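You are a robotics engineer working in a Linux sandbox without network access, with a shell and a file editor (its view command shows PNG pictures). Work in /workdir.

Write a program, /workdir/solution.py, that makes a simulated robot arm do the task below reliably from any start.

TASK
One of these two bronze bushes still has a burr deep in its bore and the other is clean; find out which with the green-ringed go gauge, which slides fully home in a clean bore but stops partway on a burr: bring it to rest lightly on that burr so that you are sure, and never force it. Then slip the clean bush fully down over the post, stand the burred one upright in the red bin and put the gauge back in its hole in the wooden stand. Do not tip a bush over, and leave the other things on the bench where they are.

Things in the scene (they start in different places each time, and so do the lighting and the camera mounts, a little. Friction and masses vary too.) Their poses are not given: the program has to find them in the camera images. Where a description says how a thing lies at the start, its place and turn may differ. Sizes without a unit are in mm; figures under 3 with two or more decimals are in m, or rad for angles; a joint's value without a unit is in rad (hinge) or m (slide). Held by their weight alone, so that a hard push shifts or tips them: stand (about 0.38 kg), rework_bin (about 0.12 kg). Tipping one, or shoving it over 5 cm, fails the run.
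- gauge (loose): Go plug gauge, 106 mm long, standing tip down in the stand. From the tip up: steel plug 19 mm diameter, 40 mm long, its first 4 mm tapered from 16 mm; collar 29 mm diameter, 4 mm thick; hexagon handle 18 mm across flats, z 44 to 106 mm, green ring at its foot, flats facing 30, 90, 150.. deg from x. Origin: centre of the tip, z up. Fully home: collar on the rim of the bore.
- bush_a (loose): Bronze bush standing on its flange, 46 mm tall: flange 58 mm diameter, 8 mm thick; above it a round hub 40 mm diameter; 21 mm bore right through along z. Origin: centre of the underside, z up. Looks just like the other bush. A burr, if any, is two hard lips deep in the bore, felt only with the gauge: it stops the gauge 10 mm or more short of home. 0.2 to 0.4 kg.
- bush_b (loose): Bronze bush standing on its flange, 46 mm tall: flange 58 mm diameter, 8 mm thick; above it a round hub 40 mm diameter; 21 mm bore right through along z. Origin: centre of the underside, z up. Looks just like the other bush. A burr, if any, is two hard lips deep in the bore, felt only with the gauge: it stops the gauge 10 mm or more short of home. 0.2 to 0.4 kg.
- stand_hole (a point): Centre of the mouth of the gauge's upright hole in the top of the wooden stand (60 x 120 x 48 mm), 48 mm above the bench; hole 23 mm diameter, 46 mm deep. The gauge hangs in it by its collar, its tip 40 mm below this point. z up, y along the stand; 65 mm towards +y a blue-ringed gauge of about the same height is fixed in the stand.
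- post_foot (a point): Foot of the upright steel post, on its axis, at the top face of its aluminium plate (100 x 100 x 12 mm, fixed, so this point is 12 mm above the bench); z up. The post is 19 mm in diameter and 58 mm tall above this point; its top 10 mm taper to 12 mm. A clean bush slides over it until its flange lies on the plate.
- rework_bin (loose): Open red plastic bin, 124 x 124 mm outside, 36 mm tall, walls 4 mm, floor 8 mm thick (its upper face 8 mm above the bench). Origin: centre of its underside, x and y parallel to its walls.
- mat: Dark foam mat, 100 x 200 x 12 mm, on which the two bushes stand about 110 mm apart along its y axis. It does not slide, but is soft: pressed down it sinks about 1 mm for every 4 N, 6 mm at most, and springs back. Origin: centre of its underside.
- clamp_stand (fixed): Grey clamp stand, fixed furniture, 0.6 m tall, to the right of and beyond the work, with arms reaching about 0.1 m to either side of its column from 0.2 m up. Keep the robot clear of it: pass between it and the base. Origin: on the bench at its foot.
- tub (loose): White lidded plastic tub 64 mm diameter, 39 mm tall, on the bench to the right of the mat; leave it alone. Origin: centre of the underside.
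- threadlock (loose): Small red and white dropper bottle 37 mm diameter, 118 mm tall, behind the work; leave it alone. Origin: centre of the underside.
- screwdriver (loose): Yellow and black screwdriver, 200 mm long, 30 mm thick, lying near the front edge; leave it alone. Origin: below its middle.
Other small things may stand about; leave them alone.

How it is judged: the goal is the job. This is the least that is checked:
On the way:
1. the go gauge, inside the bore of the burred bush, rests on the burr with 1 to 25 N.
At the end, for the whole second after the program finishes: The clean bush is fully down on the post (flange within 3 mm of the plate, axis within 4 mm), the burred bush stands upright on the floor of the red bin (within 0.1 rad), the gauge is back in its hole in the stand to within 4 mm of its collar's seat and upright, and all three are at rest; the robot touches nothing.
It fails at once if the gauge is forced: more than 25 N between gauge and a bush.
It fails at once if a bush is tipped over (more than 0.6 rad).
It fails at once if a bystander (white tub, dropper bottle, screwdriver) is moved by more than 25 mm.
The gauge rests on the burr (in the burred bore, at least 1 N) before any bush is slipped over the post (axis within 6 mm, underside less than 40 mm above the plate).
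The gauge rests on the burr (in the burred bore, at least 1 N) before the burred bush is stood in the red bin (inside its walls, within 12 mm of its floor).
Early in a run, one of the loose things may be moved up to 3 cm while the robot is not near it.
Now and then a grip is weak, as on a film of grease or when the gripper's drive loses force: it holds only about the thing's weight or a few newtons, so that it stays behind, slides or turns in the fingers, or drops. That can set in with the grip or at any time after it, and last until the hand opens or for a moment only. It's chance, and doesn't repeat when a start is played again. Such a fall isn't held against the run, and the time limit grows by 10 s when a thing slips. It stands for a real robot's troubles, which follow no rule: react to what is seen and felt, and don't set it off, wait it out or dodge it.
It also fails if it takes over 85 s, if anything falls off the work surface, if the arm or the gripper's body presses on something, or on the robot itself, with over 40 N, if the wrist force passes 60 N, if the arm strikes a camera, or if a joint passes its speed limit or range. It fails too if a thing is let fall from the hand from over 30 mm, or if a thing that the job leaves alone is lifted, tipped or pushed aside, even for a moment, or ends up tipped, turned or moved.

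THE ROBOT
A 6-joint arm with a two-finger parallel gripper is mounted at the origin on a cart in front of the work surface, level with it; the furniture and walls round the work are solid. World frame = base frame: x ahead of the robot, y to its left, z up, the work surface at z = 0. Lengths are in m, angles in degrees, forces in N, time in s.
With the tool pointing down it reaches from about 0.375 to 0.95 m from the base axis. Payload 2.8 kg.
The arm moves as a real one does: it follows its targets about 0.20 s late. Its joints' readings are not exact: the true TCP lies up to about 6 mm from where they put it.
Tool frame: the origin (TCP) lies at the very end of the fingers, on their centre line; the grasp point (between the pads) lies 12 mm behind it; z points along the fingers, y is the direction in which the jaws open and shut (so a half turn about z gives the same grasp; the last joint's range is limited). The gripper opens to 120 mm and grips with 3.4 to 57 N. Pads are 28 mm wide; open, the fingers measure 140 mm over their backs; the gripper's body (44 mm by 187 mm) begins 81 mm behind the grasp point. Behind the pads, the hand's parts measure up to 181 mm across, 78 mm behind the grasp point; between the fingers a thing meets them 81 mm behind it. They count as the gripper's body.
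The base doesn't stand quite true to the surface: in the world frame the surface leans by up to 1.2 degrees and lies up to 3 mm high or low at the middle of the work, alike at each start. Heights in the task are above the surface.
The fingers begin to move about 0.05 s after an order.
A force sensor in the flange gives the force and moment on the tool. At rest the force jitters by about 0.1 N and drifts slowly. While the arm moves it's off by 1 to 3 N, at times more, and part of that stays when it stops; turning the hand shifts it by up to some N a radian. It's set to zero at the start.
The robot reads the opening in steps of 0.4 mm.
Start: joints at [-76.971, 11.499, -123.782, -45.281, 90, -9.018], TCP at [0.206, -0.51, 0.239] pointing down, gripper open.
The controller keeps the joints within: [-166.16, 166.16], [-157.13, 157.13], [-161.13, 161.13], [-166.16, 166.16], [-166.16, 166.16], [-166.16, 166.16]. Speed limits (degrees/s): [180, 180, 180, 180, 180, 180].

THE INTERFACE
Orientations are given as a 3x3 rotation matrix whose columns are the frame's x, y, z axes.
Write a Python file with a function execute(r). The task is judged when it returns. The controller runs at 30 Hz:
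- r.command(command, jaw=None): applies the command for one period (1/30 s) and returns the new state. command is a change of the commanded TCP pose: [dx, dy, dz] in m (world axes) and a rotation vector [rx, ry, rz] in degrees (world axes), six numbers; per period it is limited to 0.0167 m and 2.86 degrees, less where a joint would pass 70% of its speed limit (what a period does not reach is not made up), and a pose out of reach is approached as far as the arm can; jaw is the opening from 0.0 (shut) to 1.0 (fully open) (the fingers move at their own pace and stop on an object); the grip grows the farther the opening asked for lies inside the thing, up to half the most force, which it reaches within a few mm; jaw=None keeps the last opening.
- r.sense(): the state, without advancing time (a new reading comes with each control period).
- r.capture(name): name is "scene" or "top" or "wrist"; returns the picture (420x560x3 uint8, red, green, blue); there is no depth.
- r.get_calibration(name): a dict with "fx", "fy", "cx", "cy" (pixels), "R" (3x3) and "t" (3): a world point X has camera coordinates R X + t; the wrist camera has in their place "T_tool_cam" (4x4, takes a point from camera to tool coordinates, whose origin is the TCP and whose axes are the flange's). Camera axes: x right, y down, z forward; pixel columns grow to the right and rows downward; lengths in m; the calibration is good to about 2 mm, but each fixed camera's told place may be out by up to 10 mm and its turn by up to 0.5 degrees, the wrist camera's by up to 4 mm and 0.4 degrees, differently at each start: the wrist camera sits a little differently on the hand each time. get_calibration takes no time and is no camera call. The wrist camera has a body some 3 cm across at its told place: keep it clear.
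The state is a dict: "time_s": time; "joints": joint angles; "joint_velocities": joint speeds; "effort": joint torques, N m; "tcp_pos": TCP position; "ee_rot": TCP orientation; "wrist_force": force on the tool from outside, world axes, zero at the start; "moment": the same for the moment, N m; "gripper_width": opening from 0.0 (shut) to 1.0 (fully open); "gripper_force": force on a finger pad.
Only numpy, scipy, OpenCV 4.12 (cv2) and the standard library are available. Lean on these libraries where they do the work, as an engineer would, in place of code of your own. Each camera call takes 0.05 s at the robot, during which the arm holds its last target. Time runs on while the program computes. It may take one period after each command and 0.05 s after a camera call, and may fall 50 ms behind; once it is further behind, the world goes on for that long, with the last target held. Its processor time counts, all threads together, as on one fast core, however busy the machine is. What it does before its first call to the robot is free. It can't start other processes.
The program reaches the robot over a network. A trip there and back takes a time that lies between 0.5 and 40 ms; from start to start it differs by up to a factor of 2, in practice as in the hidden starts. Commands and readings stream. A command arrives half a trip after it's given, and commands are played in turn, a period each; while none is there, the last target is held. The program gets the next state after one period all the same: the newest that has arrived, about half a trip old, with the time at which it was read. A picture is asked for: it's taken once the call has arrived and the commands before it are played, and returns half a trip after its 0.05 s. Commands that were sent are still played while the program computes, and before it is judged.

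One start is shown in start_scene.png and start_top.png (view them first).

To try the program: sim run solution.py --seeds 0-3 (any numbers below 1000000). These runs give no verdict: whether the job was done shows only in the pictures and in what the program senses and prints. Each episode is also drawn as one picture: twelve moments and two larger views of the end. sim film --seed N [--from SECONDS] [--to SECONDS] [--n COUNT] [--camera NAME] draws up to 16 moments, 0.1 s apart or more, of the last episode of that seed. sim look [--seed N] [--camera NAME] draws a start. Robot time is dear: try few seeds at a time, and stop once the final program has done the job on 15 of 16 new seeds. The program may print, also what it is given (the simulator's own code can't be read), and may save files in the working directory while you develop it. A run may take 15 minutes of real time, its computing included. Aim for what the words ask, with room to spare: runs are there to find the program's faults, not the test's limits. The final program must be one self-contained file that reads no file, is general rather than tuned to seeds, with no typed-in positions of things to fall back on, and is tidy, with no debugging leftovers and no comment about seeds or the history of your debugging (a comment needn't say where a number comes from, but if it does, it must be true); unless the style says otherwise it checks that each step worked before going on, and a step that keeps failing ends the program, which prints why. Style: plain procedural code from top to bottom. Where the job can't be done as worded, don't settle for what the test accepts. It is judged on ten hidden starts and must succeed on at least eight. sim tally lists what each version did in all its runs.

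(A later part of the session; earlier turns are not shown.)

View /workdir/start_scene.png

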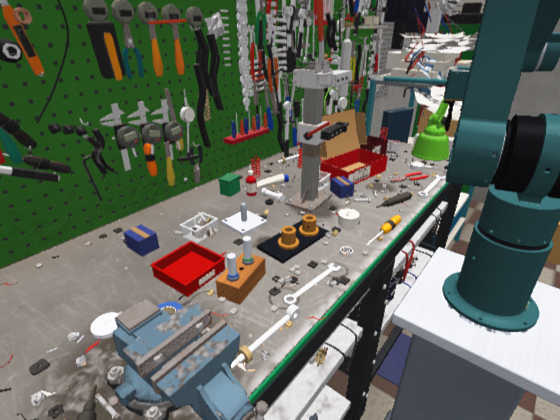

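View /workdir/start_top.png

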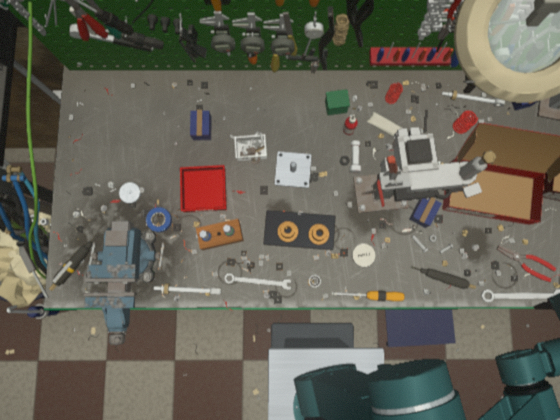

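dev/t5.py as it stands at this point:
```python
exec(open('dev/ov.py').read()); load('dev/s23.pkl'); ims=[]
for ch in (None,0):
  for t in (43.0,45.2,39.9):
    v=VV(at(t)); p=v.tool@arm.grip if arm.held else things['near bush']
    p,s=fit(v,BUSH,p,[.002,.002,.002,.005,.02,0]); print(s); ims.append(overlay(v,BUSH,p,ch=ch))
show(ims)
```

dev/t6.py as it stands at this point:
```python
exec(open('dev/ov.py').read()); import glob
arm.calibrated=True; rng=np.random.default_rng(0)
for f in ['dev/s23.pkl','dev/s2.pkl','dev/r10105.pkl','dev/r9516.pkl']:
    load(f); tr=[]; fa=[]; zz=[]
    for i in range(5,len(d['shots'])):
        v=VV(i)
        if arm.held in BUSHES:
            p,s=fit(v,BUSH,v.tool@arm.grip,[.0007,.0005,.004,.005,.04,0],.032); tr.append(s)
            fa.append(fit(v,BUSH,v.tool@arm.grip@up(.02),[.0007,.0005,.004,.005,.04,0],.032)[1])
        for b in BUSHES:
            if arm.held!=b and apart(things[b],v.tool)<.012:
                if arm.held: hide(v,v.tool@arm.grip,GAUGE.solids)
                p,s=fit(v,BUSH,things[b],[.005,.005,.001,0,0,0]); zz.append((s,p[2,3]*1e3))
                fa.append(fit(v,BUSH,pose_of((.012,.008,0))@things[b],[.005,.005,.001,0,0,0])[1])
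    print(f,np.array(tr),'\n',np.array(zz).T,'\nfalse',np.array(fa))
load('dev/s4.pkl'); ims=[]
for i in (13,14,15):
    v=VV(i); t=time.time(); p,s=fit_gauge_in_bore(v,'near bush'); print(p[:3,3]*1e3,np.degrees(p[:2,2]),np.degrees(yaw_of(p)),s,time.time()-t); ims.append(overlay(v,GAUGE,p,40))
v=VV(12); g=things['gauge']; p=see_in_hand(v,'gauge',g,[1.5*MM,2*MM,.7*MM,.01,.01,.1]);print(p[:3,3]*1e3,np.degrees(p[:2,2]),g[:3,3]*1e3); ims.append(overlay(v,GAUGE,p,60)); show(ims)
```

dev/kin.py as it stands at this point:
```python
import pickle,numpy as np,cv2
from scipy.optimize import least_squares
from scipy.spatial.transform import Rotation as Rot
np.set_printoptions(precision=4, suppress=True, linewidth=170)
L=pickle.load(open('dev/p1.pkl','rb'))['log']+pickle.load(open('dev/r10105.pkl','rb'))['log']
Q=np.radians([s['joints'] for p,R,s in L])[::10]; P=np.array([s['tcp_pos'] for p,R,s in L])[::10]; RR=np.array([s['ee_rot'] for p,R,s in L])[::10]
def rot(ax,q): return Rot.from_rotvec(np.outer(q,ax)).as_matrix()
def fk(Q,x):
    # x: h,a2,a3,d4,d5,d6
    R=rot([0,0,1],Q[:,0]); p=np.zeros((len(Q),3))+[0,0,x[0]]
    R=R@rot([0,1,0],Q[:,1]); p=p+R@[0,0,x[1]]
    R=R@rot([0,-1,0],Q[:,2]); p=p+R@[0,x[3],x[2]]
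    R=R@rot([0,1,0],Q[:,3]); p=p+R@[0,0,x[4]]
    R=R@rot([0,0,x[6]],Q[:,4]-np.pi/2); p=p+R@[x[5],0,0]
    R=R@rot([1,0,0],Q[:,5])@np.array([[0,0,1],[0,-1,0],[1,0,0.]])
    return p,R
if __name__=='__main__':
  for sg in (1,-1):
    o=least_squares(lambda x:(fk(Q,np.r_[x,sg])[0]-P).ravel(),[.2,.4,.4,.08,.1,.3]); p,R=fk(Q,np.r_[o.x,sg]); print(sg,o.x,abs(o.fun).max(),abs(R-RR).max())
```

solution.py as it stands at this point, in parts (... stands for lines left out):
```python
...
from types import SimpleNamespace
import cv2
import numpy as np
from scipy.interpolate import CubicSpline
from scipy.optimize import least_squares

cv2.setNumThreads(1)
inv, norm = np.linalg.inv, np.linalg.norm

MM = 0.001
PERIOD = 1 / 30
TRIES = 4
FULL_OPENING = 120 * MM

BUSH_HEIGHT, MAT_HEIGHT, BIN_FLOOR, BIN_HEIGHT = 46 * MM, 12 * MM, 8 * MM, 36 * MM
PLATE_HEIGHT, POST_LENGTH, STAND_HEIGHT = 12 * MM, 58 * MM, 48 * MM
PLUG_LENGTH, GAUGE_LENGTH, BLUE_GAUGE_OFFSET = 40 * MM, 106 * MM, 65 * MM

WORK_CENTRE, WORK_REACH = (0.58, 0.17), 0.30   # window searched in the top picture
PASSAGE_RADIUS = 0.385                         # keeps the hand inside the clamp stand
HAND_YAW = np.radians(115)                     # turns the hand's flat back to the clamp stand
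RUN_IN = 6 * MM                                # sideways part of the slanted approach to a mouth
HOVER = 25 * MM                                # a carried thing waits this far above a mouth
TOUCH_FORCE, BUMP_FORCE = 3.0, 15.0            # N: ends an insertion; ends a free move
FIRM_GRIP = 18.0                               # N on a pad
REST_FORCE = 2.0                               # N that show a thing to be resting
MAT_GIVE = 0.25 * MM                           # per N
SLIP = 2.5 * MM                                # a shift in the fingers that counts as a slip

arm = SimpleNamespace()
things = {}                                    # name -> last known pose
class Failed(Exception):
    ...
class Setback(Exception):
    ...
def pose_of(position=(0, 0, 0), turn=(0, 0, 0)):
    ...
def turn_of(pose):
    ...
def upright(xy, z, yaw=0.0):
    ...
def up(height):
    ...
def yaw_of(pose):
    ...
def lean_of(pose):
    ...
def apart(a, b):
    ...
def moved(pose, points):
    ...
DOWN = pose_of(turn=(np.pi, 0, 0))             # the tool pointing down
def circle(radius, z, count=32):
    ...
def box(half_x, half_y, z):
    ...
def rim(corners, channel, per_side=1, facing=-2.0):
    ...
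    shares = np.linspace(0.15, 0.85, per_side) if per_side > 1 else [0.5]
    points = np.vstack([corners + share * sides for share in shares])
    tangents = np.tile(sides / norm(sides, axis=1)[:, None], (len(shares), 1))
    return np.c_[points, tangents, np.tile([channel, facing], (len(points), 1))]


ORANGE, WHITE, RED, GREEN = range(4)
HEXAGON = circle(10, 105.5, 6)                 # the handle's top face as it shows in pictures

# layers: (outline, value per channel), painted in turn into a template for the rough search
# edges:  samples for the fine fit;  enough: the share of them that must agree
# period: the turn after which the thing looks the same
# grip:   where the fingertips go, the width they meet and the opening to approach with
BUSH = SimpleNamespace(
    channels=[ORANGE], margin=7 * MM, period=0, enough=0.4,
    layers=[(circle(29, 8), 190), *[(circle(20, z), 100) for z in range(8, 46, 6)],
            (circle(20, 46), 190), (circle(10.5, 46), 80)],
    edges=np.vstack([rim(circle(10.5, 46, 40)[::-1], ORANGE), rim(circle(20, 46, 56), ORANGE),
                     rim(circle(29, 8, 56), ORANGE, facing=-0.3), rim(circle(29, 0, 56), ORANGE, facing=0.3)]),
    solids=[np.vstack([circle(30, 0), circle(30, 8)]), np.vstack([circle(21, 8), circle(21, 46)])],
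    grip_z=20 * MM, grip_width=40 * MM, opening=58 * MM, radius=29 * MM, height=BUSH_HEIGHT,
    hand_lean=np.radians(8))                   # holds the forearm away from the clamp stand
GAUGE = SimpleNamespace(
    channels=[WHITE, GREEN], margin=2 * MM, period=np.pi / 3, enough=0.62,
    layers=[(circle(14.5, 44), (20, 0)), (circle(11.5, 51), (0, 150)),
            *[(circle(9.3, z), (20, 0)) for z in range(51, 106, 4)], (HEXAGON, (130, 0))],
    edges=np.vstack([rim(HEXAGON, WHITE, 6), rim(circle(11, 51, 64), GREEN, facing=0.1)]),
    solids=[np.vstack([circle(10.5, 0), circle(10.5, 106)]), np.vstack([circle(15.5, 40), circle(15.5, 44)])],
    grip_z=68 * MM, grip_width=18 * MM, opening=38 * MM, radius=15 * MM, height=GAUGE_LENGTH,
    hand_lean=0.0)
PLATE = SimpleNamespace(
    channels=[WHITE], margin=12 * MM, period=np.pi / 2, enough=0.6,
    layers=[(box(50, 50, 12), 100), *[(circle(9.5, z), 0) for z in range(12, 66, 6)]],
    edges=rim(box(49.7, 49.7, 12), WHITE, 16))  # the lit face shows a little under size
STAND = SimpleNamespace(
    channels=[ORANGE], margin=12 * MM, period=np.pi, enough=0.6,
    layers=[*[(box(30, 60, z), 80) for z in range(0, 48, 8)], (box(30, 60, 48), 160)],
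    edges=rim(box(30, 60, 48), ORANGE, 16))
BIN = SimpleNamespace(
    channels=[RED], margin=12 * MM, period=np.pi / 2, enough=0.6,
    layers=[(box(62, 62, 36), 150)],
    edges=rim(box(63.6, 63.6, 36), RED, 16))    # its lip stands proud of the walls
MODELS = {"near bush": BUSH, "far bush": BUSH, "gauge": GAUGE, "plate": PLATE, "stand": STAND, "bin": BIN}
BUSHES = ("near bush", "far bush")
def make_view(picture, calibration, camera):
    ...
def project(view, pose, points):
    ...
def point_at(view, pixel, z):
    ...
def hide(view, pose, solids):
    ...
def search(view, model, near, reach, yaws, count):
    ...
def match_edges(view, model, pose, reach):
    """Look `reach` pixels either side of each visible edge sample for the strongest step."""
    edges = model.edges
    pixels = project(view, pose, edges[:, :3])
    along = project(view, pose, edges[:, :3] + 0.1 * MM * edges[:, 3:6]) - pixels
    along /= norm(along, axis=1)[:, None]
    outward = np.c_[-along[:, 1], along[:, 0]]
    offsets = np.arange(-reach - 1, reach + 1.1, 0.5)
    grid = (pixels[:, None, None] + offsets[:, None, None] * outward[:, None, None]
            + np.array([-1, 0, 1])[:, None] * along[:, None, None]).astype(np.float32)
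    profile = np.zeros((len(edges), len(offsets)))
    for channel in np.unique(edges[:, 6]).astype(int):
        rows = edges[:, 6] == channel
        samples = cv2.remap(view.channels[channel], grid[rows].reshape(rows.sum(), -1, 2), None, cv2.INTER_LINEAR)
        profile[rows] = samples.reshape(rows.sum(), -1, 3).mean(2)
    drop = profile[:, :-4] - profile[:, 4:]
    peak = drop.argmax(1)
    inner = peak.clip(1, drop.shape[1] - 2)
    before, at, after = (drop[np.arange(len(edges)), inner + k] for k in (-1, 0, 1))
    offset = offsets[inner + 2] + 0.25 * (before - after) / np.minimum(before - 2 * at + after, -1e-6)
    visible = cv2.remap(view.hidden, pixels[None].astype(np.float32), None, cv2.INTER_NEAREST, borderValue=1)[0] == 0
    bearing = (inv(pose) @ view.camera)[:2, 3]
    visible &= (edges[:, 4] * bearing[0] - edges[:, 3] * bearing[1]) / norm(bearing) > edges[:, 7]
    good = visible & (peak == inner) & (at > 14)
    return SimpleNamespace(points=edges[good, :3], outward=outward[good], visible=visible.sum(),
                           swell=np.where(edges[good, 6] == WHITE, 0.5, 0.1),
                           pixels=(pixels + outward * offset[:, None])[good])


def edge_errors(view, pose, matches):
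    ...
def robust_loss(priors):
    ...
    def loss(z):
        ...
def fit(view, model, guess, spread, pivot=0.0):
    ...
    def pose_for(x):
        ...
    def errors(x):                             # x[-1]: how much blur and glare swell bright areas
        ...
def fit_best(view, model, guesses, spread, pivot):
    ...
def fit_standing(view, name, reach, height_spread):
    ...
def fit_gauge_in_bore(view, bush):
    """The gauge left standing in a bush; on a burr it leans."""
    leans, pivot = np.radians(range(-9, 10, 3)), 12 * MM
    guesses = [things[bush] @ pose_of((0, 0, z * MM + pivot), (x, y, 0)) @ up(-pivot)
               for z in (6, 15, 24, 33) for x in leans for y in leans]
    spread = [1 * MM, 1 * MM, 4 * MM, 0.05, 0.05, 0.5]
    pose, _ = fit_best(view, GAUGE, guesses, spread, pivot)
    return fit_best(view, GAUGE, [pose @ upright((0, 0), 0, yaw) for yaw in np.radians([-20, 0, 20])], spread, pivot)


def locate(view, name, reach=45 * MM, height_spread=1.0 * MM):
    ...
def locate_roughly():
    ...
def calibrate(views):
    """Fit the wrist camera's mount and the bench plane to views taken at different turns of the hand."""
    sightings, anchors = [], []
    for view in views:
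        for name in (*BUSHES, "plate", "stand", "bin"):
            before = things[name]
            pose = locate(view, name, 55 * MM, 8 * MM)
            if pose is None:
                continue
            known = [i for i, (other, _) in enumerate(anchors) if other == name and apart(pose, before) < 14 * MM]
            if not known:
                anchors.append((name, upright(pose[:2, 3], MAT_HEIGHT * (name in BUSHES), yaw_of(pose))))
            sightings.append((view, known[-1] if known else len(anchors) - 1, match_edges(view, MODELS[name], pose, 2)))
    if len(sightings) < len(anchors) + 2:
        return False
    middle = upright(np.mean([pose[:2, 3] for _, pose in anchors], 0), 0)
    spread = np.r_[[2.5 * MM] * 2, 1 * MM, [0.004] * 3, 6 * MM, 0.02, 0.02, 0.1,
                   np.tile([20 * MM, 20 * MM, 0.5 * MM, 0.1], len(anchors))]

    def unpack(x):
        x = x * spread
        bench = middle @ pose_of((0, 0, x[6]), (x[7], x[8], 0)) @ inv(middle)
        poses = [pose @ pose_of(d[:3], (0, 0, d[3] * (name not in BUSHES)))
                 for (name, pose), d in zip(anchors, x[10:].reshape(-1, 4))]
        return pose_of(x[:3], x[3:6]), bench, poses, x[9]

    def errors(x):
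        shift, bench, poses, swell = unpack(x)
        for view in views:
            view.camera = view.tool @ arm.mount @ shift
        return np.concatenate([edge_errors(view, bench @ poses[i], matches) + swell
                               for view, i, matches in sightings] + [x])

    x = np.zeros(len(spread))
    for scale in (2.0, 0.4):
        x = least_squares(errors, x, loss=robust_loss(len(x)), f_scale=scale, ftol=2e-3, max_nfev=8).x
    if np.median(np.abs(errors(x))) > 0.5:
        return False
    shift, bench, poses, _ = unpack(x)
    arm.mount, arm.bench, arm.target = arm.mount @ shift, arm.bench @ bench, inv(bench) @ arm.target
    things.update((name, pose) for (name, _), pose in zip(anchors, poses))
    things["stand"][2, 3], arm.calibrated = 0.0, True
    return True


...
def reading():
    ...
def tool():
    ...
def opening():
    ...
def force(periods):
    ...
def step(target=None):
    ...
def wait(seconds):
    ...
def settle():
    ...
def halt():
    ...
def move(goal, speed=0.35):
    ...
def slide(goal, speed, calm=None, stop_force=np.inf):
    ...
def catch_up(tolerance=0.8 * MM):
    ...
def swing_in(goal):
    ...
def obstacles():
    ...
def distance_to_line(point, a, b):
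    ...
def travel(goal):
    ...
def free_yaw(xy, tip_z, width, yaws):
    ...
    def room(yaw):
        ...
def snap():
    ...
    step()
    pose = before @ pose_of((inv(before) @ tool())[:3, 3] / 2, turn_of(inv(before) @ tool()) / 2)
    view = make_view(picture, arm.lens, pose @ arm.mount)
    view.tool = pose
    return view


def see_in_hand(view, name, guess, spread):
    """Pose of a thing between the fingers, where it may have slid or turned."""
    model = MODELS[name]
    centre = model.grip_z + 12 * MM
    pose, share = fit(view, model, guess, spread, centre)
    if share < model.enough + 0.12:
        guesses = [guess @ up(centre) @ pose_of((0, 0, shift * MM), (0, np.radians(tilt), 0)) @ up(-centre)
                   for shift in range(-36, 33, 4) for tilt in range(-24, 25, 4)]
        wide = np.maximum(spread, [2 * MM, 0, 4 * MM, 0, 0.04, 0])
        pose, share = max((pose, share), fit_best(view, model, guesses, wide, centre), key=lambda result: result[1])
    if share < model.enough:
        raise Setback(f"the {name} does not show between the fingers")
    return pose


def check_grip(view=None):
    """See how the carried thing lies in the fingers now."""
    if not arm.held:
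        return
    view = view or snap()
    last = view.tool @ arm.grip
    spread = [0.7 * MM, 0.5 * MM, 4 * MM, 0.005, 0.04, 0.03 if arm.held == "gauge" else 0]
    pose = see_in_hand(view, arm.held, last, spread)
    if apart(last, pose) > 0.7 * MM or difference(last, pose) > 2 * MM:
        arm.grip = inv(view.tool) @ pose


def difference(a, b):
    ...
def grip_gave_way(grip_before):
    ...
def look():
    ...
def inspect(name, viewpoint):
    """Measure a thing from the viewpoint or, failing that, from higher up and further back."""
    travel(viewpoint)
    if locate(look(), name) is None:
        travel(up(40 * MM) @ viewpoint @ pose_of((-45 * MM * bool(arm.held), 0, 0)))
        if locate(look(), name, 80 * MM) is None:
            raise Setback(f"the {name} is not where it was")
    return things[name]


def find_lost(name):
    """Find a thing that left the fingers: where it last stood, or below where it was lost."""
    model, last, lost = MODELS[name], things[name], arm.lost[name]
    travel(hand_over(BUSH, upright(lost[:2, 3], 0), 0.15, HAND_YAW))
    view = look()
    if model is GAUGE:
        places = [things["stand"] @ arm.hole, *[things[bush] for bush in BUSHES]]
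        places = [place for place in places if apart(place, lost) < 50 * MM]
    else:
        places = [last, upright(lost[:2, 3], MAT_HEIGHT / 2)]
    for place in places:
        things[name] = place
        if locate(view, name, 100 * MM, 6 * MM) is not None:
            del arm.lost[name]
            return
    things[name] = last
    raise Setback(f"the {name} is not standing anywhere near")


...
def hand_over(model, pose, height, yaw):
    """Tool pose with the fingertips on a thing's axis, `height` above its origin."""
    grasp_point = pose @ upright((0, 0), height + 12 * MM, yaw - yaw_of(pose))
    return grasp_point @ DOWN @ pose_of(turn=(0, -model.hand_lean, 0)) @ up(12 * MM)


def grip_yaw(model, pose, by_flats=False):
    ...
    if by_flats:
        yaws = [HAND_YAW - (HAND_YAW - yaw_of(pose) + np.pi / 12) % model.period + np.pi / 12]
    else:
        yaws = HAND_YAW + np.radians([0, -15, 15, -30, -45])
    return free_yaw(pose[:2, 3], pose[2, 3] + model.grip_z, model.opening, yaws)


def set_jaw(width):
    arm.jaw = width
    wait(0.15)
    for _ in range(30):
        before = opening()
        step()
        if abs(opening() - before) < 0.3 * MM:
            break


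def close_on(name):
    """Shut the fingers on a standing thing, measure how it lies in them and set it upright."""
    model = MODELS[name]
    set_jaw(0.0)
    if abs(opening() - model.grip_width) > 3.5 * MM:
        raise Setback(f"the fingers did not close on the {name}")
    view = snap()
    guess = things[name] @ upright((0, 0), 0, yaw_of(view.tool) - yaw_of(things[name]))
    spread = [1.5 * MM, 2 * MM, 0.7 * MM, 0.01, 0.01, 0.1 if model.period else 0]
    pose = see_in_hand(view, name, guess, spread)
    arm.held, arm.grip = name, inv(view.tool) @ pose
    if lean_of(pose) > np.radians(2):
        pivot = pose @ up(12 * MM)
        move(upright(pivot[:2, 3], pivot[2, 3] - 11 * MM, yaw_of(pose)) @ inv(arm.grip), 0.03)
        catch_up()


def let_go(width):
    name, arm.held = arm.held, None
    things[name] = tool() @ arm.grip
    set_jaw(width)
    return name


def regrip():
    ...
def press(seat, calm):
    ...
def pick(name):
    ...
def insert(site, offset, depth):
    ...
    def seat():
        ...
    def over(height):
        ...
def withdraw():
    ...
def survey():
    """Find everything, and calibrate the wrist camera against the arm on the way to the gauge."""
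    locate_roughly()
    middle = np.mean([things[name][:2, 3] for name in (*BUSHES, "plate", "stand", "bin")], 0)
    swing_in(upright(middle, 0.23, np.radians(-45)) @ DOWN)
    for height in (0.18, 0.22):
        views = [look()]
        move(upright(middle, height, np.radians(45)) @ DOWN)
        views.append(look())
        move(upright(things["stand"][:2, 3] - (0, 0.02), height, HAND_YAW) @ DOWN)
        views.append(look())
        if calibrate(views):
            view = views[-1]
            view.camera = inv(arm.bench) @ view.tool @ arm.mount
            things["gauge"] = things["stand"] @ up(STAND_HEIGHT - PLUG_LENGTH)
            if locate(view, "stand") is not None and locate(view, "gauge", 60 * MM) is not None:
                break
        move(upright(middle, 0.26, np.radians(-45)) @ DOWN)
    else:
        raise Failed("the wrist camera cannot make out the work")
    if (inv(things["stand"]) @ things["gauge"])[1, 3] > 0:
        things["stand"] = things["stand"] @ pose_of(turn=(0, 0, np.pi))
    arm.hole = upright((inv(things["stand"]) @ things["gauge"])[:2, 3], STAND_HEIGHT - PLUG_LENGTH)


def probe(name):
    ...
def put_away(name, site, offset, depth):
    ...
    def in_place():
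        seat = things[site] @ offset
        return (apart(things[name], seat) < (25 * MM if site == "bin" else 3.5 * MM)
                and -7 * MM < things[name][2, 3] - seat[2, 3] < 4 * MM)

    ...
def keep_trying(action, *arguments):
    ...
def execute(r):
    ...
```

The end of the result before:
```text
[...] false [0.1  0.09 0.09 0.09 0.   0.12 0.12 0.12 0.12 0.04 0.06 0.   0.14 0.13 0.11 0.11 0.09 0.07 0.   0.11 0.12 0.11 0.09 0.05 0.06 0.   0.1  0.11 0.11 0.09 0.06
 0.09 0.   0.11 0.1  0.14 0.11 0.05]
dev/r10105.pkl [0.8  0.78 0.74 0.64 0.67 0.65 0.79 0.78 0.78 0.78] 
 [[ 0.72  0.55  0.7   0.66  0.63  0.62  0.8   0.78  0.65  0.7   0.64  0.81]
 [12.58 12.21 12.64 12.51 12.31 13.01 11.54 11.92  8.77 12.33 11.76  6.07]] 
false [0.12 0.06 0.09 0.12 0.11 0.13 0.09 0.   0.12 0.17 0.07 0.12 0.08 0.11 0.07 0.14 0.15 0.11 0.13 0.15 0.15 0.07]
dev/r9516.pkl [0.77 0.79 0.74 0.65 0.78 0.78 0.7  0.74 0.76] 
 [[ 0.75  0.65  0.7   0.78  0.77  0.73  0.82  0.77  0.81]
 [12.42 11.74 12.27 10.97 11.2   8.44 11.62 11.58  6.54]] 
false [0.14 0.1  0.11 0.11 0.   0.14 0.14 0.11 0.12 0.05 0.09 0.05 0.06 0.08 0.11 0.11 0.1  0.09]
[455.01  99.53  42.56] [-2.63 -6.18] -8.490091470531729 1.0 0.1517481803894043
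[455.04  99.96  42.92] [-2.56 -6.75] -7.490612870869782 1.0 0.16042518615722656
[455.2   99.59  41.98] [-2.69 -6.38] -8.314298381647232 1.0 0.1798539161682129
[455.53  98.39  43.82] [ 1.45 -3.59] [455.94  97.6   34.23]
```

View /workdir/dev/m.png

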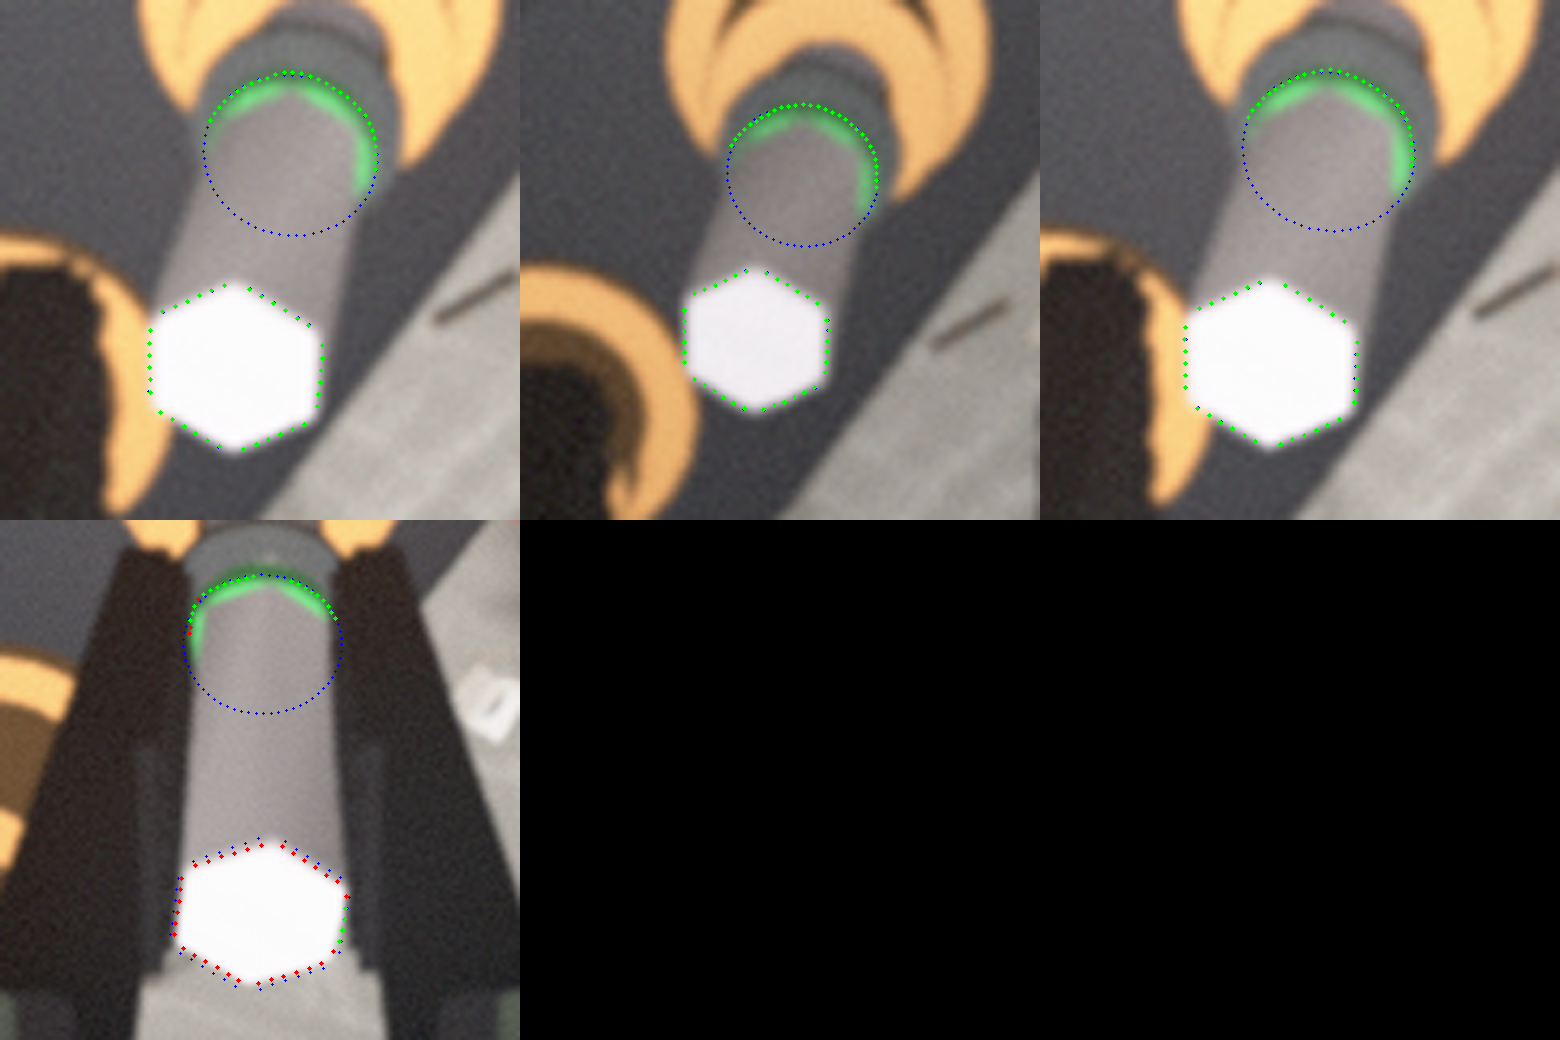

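```bash
cd /workdir; cat > dev/t7.py <<'E'
exec(open('dev/ov.py').read()); import glob
H=SimpleNamespace(edges=rim(HEXAGON,WHITE,6))
for f in ['dev/s23.pkl','dev/s2.pkl','dev/r10105.pkl','dev/r9516.pkl','dev/s4.pkl']:
    load(f); out=[]
    for i in range(4,len(d['shots'])):
        v=VV(i)
        if arm.held=='gauge': p=v.tool@arm.grip
        elif i<6: p=things['gauge'].copy(); p[2,3]=.008
        else: continue
        p,s=fit(v,H,p,[.005,.005,0,0,0,.1]); m=match_edges(v,H,p,2); out.append((np.mean(edge_errors(v,p,m)),v.channels[WHITE][tuple(project(v,p,np.array([[0,0,.1055]]))[0,::-1].astype(int))]))
    print(f,'\n',np.array(out).T)
E
python3 dev/t7.py
```

```text
dev/s23.pkl 
 [[ -0.41  -0.52  -0.48  -0.47  -0.47  -0.55  -0.56  -0.56  -0.6   -0.57]
 [249.   245.   246.   246.   247.   248.   250.   248.   247.   246.  ]]
dev/s2.pkl 
 [[ -0.17  -0.13  -0.08  -0.13  -0.1   -0.17  -0.07  -0.18  -0.1   -0.1 ]
 [238.   241.   241.   240.   239.   239.   238.   238.   239.   241.  ]]
dev/r10105.pkl 
 [[ -0.23  -0.24  -0.2   -0.2   -0.18  -0.22  -0.25  -0.19  -0.38  -0.43  -0.07   0.12   0.08]
 [234.   233.   234.   233.   233.   235.   234.   233.   244.   249.   246.   234.   231.  ]]
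dev/r9516.pkl 
 [[ -0.11  -0.05  -0.08  -0.05  -0.09  -0.28  -0.34  -0.29  -0.08  -0.1 ]
 [236.   228.   228.   227.   225.   247.   248.   247.   226.   226.  ]]
dev/s4.pkl 
 [[ -0.41  -0.29  -0.25  -0.33  -0.32   0.29  -0.44  -0.43]
 [250.   243.   245.   248.   248.   250.   250.   251.  ]]
```

```bash
cd /workdir; python3 - <<'E'
exec(open('/workdir/dev/ed.py').read())
rep("HEXAGON = circle(10, 105.5, 6)   ","HEXAGON = circle(10.15, 105.5, 6)")
rep("== WHITE, 0.5, 0.1)","== WHITE, 0.22, 0.1)")
cut("def see_in_hand","    if share < model.enough:\n        raise",'''def see_in_hand(view, name, guess, spread, pivot, shifts):
    """Pose of a thing between the fingers; it may have turned about `pivot` and slid by one of `shifts`."""
    model = MODELS[name]
    pose, share = fit(view, model, guess, spread, pivot)
    if share < model.enough + 0.12:
        guesses = [guess @ pose_of((0, 0, pivot + shift), (0, tilt, 0)) @ up(-pivot)
                   for shift in shifts for tilt in np.radians(range(-24, 25, 3))]
        wide = np.maximum(spread, [1.5 * MM, 0, 0, 0, 0.04, 0])
        pose, share = max((pose, share), fit_best(view, model, guesses, wide, pivot), key=lambda result: result[1])
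''')
rep("see_in_hand(view, arm.held, last, spread)","see_in_hand(view, arm.held, last, spread, MODELS[arm.held].grip_z + PAD_CENTRE, np.arange(-36, 33, 4) * MM)")
rep("see_in_hand(view, name, guess, spread)\n    arm.held","see_in_hand(view, name, guess, spread, LEAN_PIVOT, [0])\n    arm.held")
rep("[1.5 * MM, 2 * MM, 0.7 * MM, 0.01, 0.01, 0.1","[1.5 * MM, 2 * MM, 0.7 * MM, 0.015, 0.015, 0.1")
rep('''        pivot = pose @ up(12 * MM)
        move(upright(pivot[:2, 3], pivot[2, 3] - 11 * MM, yaw_of(pose))''','''        pivot = pose @ up(LEAN_PIVOT)
        move(upright(pivot[:2, 3], pivot[2, 3] - LEAN_PIVOT + 1 * MM, yaw_of(pose))''')
rep('''    leans, pivot = np.radians(range(-9, 10, 3)), 12 * MM
''','''    locate(view, bush)
    leans, pivot = np.radians(range(-9, 10, 3)), LEAN_PIVOT
''')
rep("height + 12 * MM, yaw - yaw_of(pose))","height + PAD_CENTRE, yaw - yaw_of(pose))")
rep("0)) @ up(12 * MM)","0)) @ up(PAD_CENTRE)")
rep("FULL_OPENING = 120 * MM\n","FULL_OPENING = 120 * MM\nPAD_CENTRE = 12 * MM                           # behind the fingertips\nLEAN_PIVOT = 12 * MM                           # height about which the gauge leans in a bore\n")
rep('''    set_jaw(width)
    return name''','''    set_jaw(width)
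    return name''')
save()
E
sed -i 's/\[1.5\*MM,2\*MM,.7\*MM,.01,.01,.1\])/[1.5*MM,2*MM,.7*MM,.015,.015,.1],.012,[0])/' dev/t6.py; python3 dev/t6.py | tail -4
rm dev/r*.txt; cat solution.py dev/rec.py > dev/run.py; sim run dev/run.py --seeds 4-11 | grep -v drawn
```

```text
[455.28  99.29  39.29] [-2.51 -6.86] -8.78751247473591 1.0 0.18018746376037598
[455.23  99.9   40.54] [-2.5  -7.21] -8.705879988030285 1.0 0.16688752174377441
[455.36  99.32  39.53] [-2.59 -6.84] -8.606712712645004 1.0 0.17790985107421875
[455.85  97.68  34.89] [ 2.88 -6.68] [455.94  97.6   34.23]
seed 4: ran (57.25 s, 0.48 s of it while the program computed)
  peaks (forces smoothed over 0.04 s; joint_speed as a share of its limit): {'wrist_N': 7.56, 'joint_speed': 0.47}
  printed:
    rec 10530
    18.7 s: in the near bush the gauge stops 18.8 mm short of home with 7.3 N
    27.7 s: the gauge is in place
    41.2 s: the far bush is in place
    46.5 s: weak grip on the near bush, gripping again
    55.9 s: the near bush is in place
    Done.
seed 5: ran (62.18 s, 0.4 s of it while the program computed)
  peaks (forces smoothed over 0.04 s; joint_speed as a share of its limit): {'wrist_N': 9.56, 'joint_speed': 0.43}
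  printed:
    rec 10105
    19.2 s: in the near bush the gauge stops -1.0 mm short of home with 3.0 N
    25.0 s: weak grip on the gauge, gripping again
    27.2 s: in the far bush the gauge stops 16.4 mm short of home with 5.9 N
    36.6 s: the gauge is in place
    49.4 s: the near bush is in place
    60.8 s: the far bush is in place
    Done.
seed 6: ran (59.72 s, 0.41 s of it while the program computed)
  peaks (forces smoothed over 0.04 s; joint_speed as a share of its limit): {'wrist_N': 11.1, 'joint_speed': 0.43}
  printed:
    rec 6838
    18.7 s: in the near bush the gauge stops 1.1 mm short of home with 7.4 N
    24.4 s: in the far bush the gauge stops 19.2 mm short of home with 8.0 N
    33.7 s: the gauge is in place
    46.6 s: the near bush is in place
    58.3 s: the far bush is in place
    Done.
seed 7: ran (52.72 s, 0.41 s of it while the program computed)
  peaks (forces smoothed over 0.04 s; joint_speed as a share of its limit): {'wrist_N': 9.88, 'joint_speed': 0.43}
  printed:
    rec 7392
    17.9 s: in the near bush the gauge stops 18.1 mm short of home with 7.1 N
    26.6 s: the gauge is in place
    39.9 s: the far bush is in place
    51.3 s: the near bush is in place
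    Done.
seed 8: ran (61.59 s, 0.48 s of it while the program computed)
  peaks (forces smoothed over 0.04 s; joint_speed as a share of its limit): {'wrist_N': 11.67, 'joint_speed': 0.55}
  printed:
    rec 9247
    19.8 s: in the near bush the gauge stops 0.3 mm short of home with 7.0 N
    25.2 s: in the far bush the gauge stops 18.7 mm short of home with 7.0 N
    34.5 s: the gauge is in place
    48.4 s: the near bush is in place
    60.2 s: the far bush is in place
    Done.
seed 9: ran (60.53 s, 0.44 s of it while the program computed)
  peaks (forces smoothed over 0.04 s; joint_speed as a share of its limit): {'wrist_N': 9.35, 'joint_speed': 0.43}
  printed:
    rec 10413
    19.2 s: in the near bush the gauge stops 1.1 mm short of home with 6.2 N
    24.8 s: in the far bush the gauge stops 18.9 mm short of home with 7.3 N
    34.3 s: the gauge is in place
    47.0 s: the near bush is in place
    59.2 s: the far bush is in place
    Done.
seed 10: ran (54.12 s, 0.43 s of it while the program computed)
  peaks (forces smoothed over 0.04 s; joint_speed as a share of its limit): {'wrist_N': 9.56, 'joint_speed': 0.43}
  printed:
    rec 8919
    18.8 s: in the near bush the gauge stops 18.7 mm short of home with 6.8 N
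    27.9 s: the gauge is in place
    42.1 s: the far bush is in place
    52.8 s: the near bush is in place
    Done.
seed 11: ran (63.79 s, 0.67 s of it while the program computed)
  peaks (forces smoothed over 0.04 s; joint_speed as a share of its limit): {'wrist_N': 11.25, 'joint_speed': 0.43}
  printed:
    rec 8858
    13.7 s: weak grip on the gauge, gripping again
    22.3 s: in the near bush the gauge stops 0.6 mm short of home with 6.2 N
    27.7 s: in the far bush the gauge stops 18.9 mm short of home with 7.7 N
    36.8 s: the gauge is in place
    50.2 s: the near bush is in place
    62.4 s: the far bush is in place
    Done.
8 run
```

```bash
cd /workdir; f(){ awk -v a=$2 -v b=$3 '$1+0>=a && $1+0<=b' dev/r$1.txt | grep -v "check_grip  $" | cut -c1-150; echo; }; f 10530 43 50; f 10105 15 28; f 8858 10 17; grep -h calibrate dev/r*.txt; grep -h "slide v0.02\|slide v0.012" dev/r*.txt | awk '{for(i=1;i<=NF;i++){if($i=="max")e=$(i+1); if($i=="side")s=$(i+1)}; printf "%s/%s ",e,s}'; grep -h catch_up dev/r*.txt | tr -d '-' | awk '{printf "%.1f ",$2-$1}'; python3 - <<'E'
import cv2,glob,numpy as np
ims=[]
for s in range(4,12):
    f=sorted(glob.glob(f'/workdir/pics/film_*_{s}.png'),key=lambda f:int(f.split('_')[1]))[-1]; im=cv2.imread(f)
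    ims.append(np.hstack([cv2.resize(im[530:660,950:1140],(380,260)),cv2.resize(im[675:,:600],(347,260))]))
cv2.imwrite('/workdir/dev/m.png',np.vstack([np.hstack(ims[i:i+2]) for i in range(0,8,2)]))
E
```

View /workdir/dev/m.png

```text
 43.09- 43.79    slide v0.06 False err max 2.9 end 0.4 side 2.1 Fz -1.1..0.6 grip 0
 43.79- 44.09 catch_up  [ 0.14 -0.24 -0.57]
 44.09- 44.42 close_on near bush [ 3.87  0.77 20.03] lean [-7.83  0.43] yaw 0.0[0.78]
 44.42- 44.72    slide v0.04 False err max 1.1 end 1.1 side 1.1 Fz -3.6..0.7 grip 25
 44.98- 45.08 check_grip  [ 4.23  0.76 22.93] lean [-7.89  0.37] yaw 0.0[0.76]
 45.08- 45.34    slide v0.02 False err max 0.7 end 0.5 side 1.1 Fz 0.0..0.3 grip 28
 45.34- 45.91    slide v0.012 True err max 2.8 end 0.8 side 1.6 Fz 0.4..5.6 grip 28
 46.38- 46.48 check_grip  [ 4.23  0.76 22.93] lean [-7.89  0.37] yaw 0.0[0.77]
 45.08- 46.48 press  h -0.3 F 8.3
 46.84- 47.81 catch_up  [-0.16  0.76 -0.01]
 47.81- 48.08 close_on near bush [ 4.86  0.94 19.31] lean [-7.99  0.11] yaw -0.0[0.77]
 48.08- 48.38    slide v0.04 False err max 1.7 end 1.7 side 1.4 Fz -4.8..3.4 grip 28
 48.64- 48.74 check_grip  [ 4.86  0.94 19.31] lean [-7.99  0.11] yaw -0.0[0.76]
 48.74- 48.74 withdraw  
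 49.11- 49.21 check_grip  [ 4.86  0.94 19.31] lean [-7.99  0.11] yaw -0.0[0.77]
 48.74- 50.08 travel  

 15.15- 15.15 check_grip  [-0.66  0.72 67.82] lean [0.29 0.08] yaw 0.3[1.0]
 15.15- 15.15 locate near bush [482.45 144.05  12.13] lean [0. 0.] yaw 0.0[0.76]
 15.18- 15.65    slide v0.045 False err max 7.6 end 3.2 side 1.7 Fz -1.2..0.4 grip 20
 15.65- 15.95 catch_up  [-0.3   0.01 -0.64]
 15.95- 18.02    slide v0.02 False err max 0.5 end 0.2 side 1.6 Fz -0.9..1.0 grip 20
 18.02- 18.65    slide v0.012 True err max 0.4 end 0.4 side 1.9 Fz -0.2..3.8 grip 20
 19.12- 19.21 check_grip  [-0.66  0.72 67.82] lean [0.29 0.08] yaw 0.3[0.98]
 15.95- 19.21 press  h -1.8 F 3.0
 19.21- 20.14    slide v0.045 False err max 1.4 end 1.3 side 1.2 Fz -3.9..0.1 grip 20
 20.48- 20.57 check_grip  [-0.66  0.72 67.82] lean [0.29 0.08] yaw 0.3[1.0]
 19.21- 20.57 withdraw  
 20.57- 21.20 travel  
 21.70- 21.70 check_grip  [-0.66  0.72 67.82] lean [0.29 0.08] yaw 0.3[1.0]
 21.70- 21.70 locate far bush [462.31  52.21  13.19] lean [0. 0.] yaw 0.0[0.54, 0.54]
 21.73- 22.20    slide v0.045 False err max 8.2 end 3.4 side 1.2 Fz -0.8..1.1 grip 20
 22.20- 22.63 catch_up  [-0.31  0.3  -0.33]
 22.63- 24.43    slide v0.02 True err max 1.1 end 1.1 side 1.5 Fz -1.0..6.1 grip 20
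 24.90- 25.00 check_grip  [-0.35  0.66 65.12] lean [0.28 0.12] yaw 0.4[0.98]
 22.63- 25.00 press  h 15.8 F 7.6
 25.33- 26.03 catch_up  [0.7  0.08 0.33]
 26.03- 26.29 close_on gauge [-0.68  0.37 67.29] lean [0.07 0.34] yaw 0.2[0.95]
 26.29- 26.69    slide v0.02 True err max 1.2 end 1.2 side 2.4 Fz -0.3..6.5 grip 28
 27.16- 27.25 check_grip  [-0.68  0.37 67.29] lean [0.07 0.34] yaw 0.2[0.95]
 26.29- 27.25 press  h 14.9 F 5.9
 27.55- 28.12    slide v0.045 False err max 1.6 end 0.4 side 1.8 Fz -7.2..0.3 grip 28
 27.55- 28.55 withdraw  

 10.13- 11.03    slide v0.06 False err max 0.6 end 0.0 side 1.5 Fz -1.8..0.1 grip 0
 11.03- 11.40 catch_up  [ 0.77  0.2  -0.05]
 11.40- 11.73 close_on gauge [ 0.53  0.83 67.8 ] lean [-0.3  -0.41] yaw 0.3[0.94]
 11.73- 12.03    slide v0.04 False err max 1.3 end 1.2 side 1.3 Fz -0.7..1.2 grip 6
 12.30- 12.40 check_grip  [ 0.21  0.56 77.76] lean [ 0.23 -0.21] yaw 0.1[0.95]
 12.40- 13.10    slide v0.012 False err max 0.4 end 0.3 side 1.0 Fz -0.4..2.2 grip 6
 13.57- 13.66 check_grip  [ 0.67  0.51 70.89] lean [-0.11 -0.19] yaw -0.2[0.61, 1.0, 1.0, 0.65, 0.64, 1.0, 0.65]
 12.40- 13.66 press  h 0.7 F 1.2
 14.12- 14.42 catch_up  [-0.69  0.23 -0.33]
 14.42- 14.68 close_on gauge [ 0.24  0.29 68.37] lean [-0.05 -0.05] yaw -0.0[0.95]
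 14.68- 14.97    slide v0.04 False err max 0.9 end 0.7 side 0.8 Fz -1.4..0.7 grip 28
 15.24- 15.33 check_grip  [ 0.24  0.29 68.37] lean [-0.05 -0.05] yaw -0.0[0.97]
 15.33- 15.97    slide v0.045 False err max 0.9 end 0.6 side 1.3 Fz -0.8..0.6 grip 28
 16.30- 16.40 check_grip  [ 0.24  0.29 68.37] lean [-0.05 -0.05] yaw -0.0[0.95]
 15.33- 16.40 withdraw  
 16.53- 16.63 check_grip  [ 0.24  0.29 68.37] lean [-0.05 -0.05] yaw -0.0[0.97]
 16.40- 17.40 travel  

  8.39-  8.39 calibrate  True [-0.83  0.78 -0.36] [-0.16 -0.18 -0.06] bench [-0.63 -0.68 -0.  ] -5.6
  8.47-  8.47 calibrate  True [1.3  0.7  0.21] [-0.23 -0.31  0.13] bench [-0.4 -0.8  0. ] -3.3
  8.25-  8.25 calibrate  True [-0.16  2.29 -0.27] [ 0.13 -0.24  0.28] bench [-0.4  -0.66  0.  ] -7.1
  8.09-  8.09 calibrate  True [1.41 0.18 0.3 ] [ 0.02 -0.06  0.12] bench [-0.36 -0.68 -0.  ] -1.7
  8.28-  8.28 calibrate  True [1.51 2.23 0.23] [ 0.05 -0.16  0.12] bench [-0.48 -0.68 -0.  ] -3.6
  8.28-  8.28 calibrate  True [3.36 0.33 0.65] [ 0.12 -0.33  0.02] bench [-0.65 -0.57  0.  ] -5.8
  8.27-  8.27 calibrate  True [2.82 4.19 0.46] [ 0.06 -0.08  0.32] bench [-0.45 -0.67  0.  ] -6.7
  8.39-  8.39 calibrate  True [1.77 2.21 0.33] [ 0.02 -0.16 -0.1 ] bench [-0.65 -0.68  0.  ] -3.3
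0.5/1.6 0.4/1.9 1.1/1.5 1.2/2.4 0.6/1.3 1.5/1.7 0.8/1.5 1.3/1.9 0.2/1.6 1.0/3.0 0.6/1.3 0.6/1.2 1.2/1.9 0.5/1.2 1.1/1.6 0.6/1.4 1.0/1.2 0.3/1.2 0.9/2.3 1.1/2.4 0.8/1.6 1.7/1.6 0.3/1.3 1.3/1.6 0.7/1.1 2.8/1.6 0.6/1.0 0.9/2.5 0.5/1.5 0.7/1.2 1.4/1.2 0.4/2.0 1.1/1.5 0.3/1.2 1.2/1.8 0.2/1.8 1.0/2.1 1.3/1.3 0.4/1.5 1.1/1.6 0.5/1.1 1.5/1.4 0.3/1.5 1.0/1.2 0.4/1.0 0.5/1.4 0.8/1.5 1.2/1.4 0.4/1.3 1.0/2.3 0.3/4.9 0.7/4.8 0.4/1.4 0.9/1.8 1.1/1.4 0.7/1.1 1.5/2.0 0.6/1.2 1.4/1.3 0.3/1.4 0.8/2.4 0.5/1.1 0.7/1.8 1.1/1.3 0.4/1.0 0.9/2.4 0.7/1.8 1.5/1.2 0.5/1.1 1.3/2.3 0.5 0.3 0.4 0.7 0.8 0.3 0.3 0.3 0.3 0.3 0.3 0.4 0.8 0.3 0.3 0.3 0.3 0.9 0.3 0.6 0.3 0.3 0.3 1.0 0.5 0.3 0.3 0.6 0.7 0.3 0.3 0.3 0.3 0.4 0.4 0.7 0.3 0.3 0.3 0.3 0.4 0.3 0.4 0.3 0.6 0.3 1.0 0.3 0.3 1.1 0.3 0.7 0.3 1.2 0.3 0.3 0.6 0.3 0.3 0.8 0.3 1.3 0.3 0.4
```

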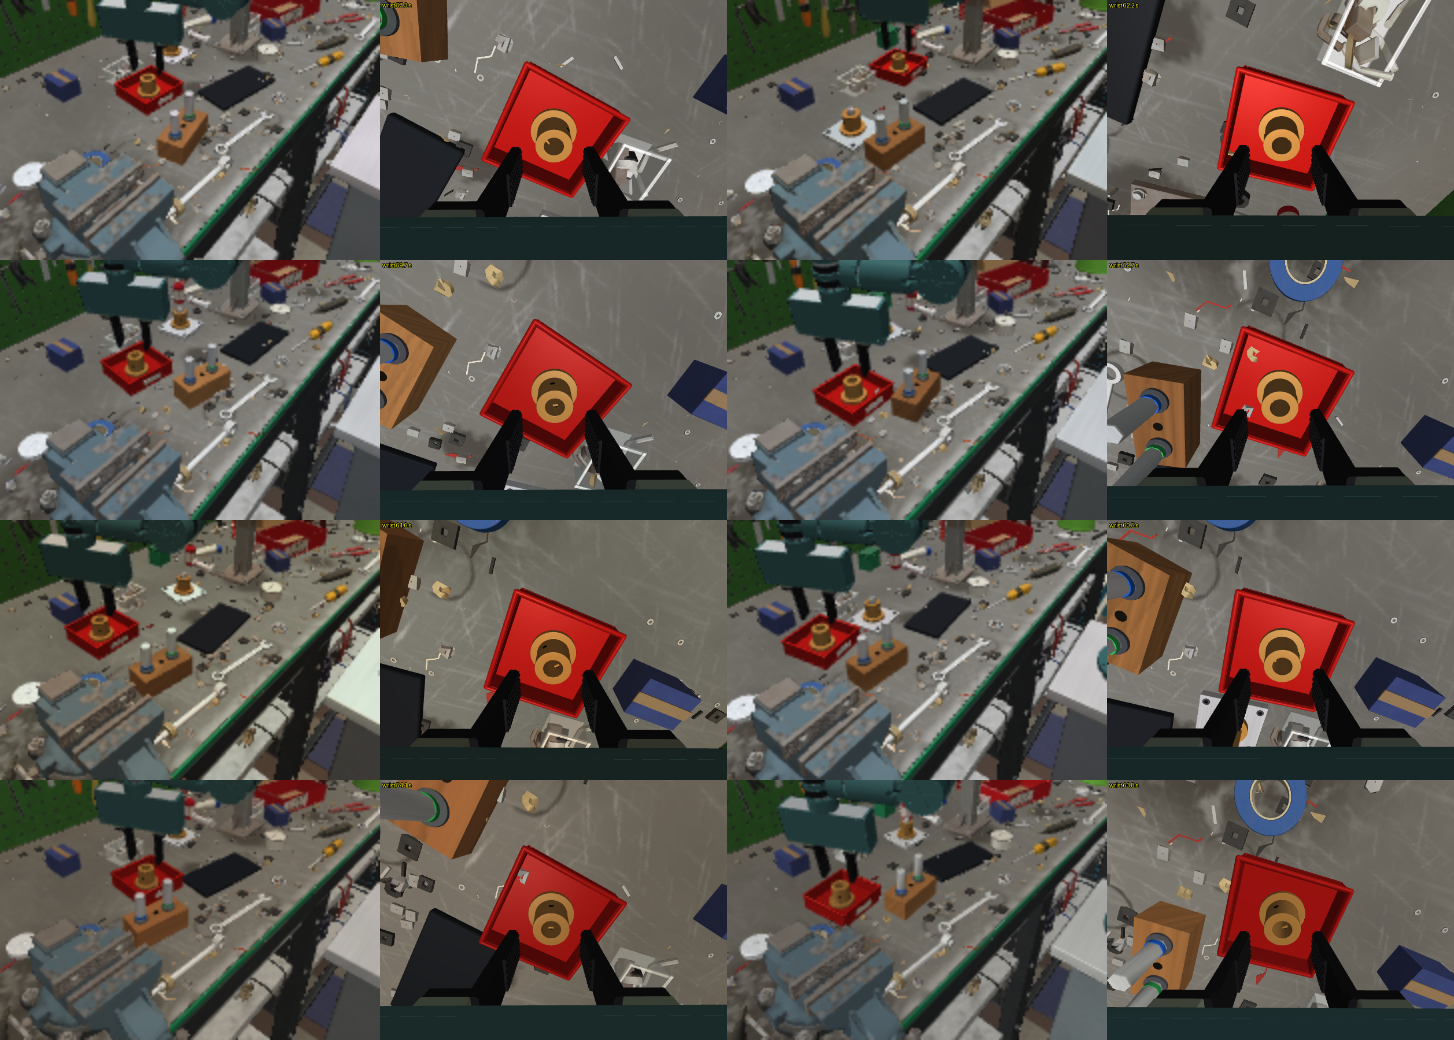

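```bash
cd /workdir; python3 - <<'E'
exec(open('/workdir/dev/ed.py').read())
rep("FIRM_GRIP = 18.0                               # N on a pad","FIRM_GRIP = 25.0                               # N on a pad; a sound grip gives 28")
rep('''    things["stand"][2, 3], arm.calibrated = 0.0, True
''','''    things["stand"][2, 3], arm.calibrated = 0.0, True
    for view in views:
        view.camera = inv(bench) @ view.tool @ arm.mount
''')
rep('''            view = views[-1]
            view.camera = inv(arm.bench) @ view.tool @ arm.mount
''','')
rep('''locate(view, "stand") is not None and locate(view, "gauge", 60 * MM)''','''locate(views[-1], "stand") is not None and locate(views[-1], "gauge", 60 * MM)''')
rep('''move(upright(things["stand"][:2, 3] - (0, 0.02), height, HAND_YAW) @ DOWN)''','''move(upright(things["stand"][:2, 3], height, HAND_YAW) @ DOWN @ pose_of((-45 * MM, 0, 0)))''')
rep('''from higher up and further back."""''','''from higher up with the fingers swung aside."""''')
rep("viewpoint @ pose_of((-45 * MM * bool(arm.held), 0, 0)))","viewpoint @ pose_of((0, 0, -0.2), (0, np.radians(-10), 0)) @ up(0.2))")
rep("upright(lost[:2, 3], 0), 0.15, HAND_YAW)","upright(lost[:2, 3], 0), model.height + 75 * MM, HAND_YAW)")
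rep("else 3.5 * MM)","else 5 * MM)")
save()
E
cat > dev/inj.py <<'E'

_st=dict(n=0,done=set(),until=0,w=0)
def _fault(c,j):
    t=arm.state['time_s']
    if t<_st['until']: return c,_st['w']
    if arm.held:
        p=tool()@arm.grip; rising=c[2]>0.0005
        def fire(k,dur):
            if k in _st['done'] or k not in PLAN: return
            _st['done'].add(k); _st['until']=t+dur; _st['w']=(MODELS[arm.held].grip_width+.0015)/.12; print(f'{t:.1f} INJECT',k,p[:3,3]*1e3)
        if arm.held=='gauge' and rising:
            if apart(p,things['stand'])<.05 and .024<p[2,3]<.03: fire('stand',.9)
            if min(apart(p,things[b]) for b in BUSHES)<.005 and .039<p[2,3]<.045: fire('bore',.9)
        if arm.held in BUSHES and rising and .028<p[2,3]<.036: fire('bush',.25)
    return c,j
_survey=survey
def survey():
    _survey()
    for k,(x,y) in SHIFT.items(): things[k]=pose_of((x,y,0))@things[k]
E
mk(){ cat solution.py dev/rec.py dev/inj.py > dev/run.py; echo "$1" >> dev/run.py; }
mk "PLAN=('bore','bush'); SHIFT={'near bush':(-.012,.027),'bin':(-.012,.027)}"; sim run dev/run.py --seeds 7
mk "PLAN=('stand',); SHIFT={'near bush':(.027,.012),'far bush':(.012,-.027),'stand':(-.012,.027),'gauge':(-.012,.027),'bin':(.027,.012)}"; sim run dev/run.py --seeds 6
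```

```text
seed 7: ran (68.23 s, 0.82 s of it while the program computed)
  peaks (forces smoothed over 0.04 s; joint_speed as a share of its limit): {'wrist_N': 9.03, 'joint_speed': 0.43}
  printed:
    rec 7392
    19.8 s: in the near bush the gauge stops 18.0 mm short of home with 8.3 N
    20.4 INJECT bore [470.59  91.87  39.41]
    21.4 s: the gauge left the fingers
    35.4 s: the gauge is in place
    39.8 INJECT bush [446.58   3.89  28.37]
    40.2 s: the far bush left the fingers
    53.3 s: the far bush is in place
    66.9 s: the near bush is in place
    Done.
seed 7 drawn, picture: /workdir/pics/film_19_7.png
1 run
seed 6: ran (67.21 s, 0.44 s of it while the program computed)
  peaks (forces smoothed over 0.04 s; joint_speed as a share of its limit): {'wrist_N': 11.79, 'joint_speed': 0.43}
  printed:
    rec 6838
    20.0 s: in the near bush the gauge stops 1.0 mm short of home with 6.1 N
    27.0 s: in the far bush the gauge stops 18.7 mm short of home with 8.1 N
    38.7 s: the gauge is in place
    51.6 s: the near bush is in place
    65.8 s: the far bush is in place
    Done.
seed 6 drawn, picture: /workdir/pics/film_20_6.png
1 run
```

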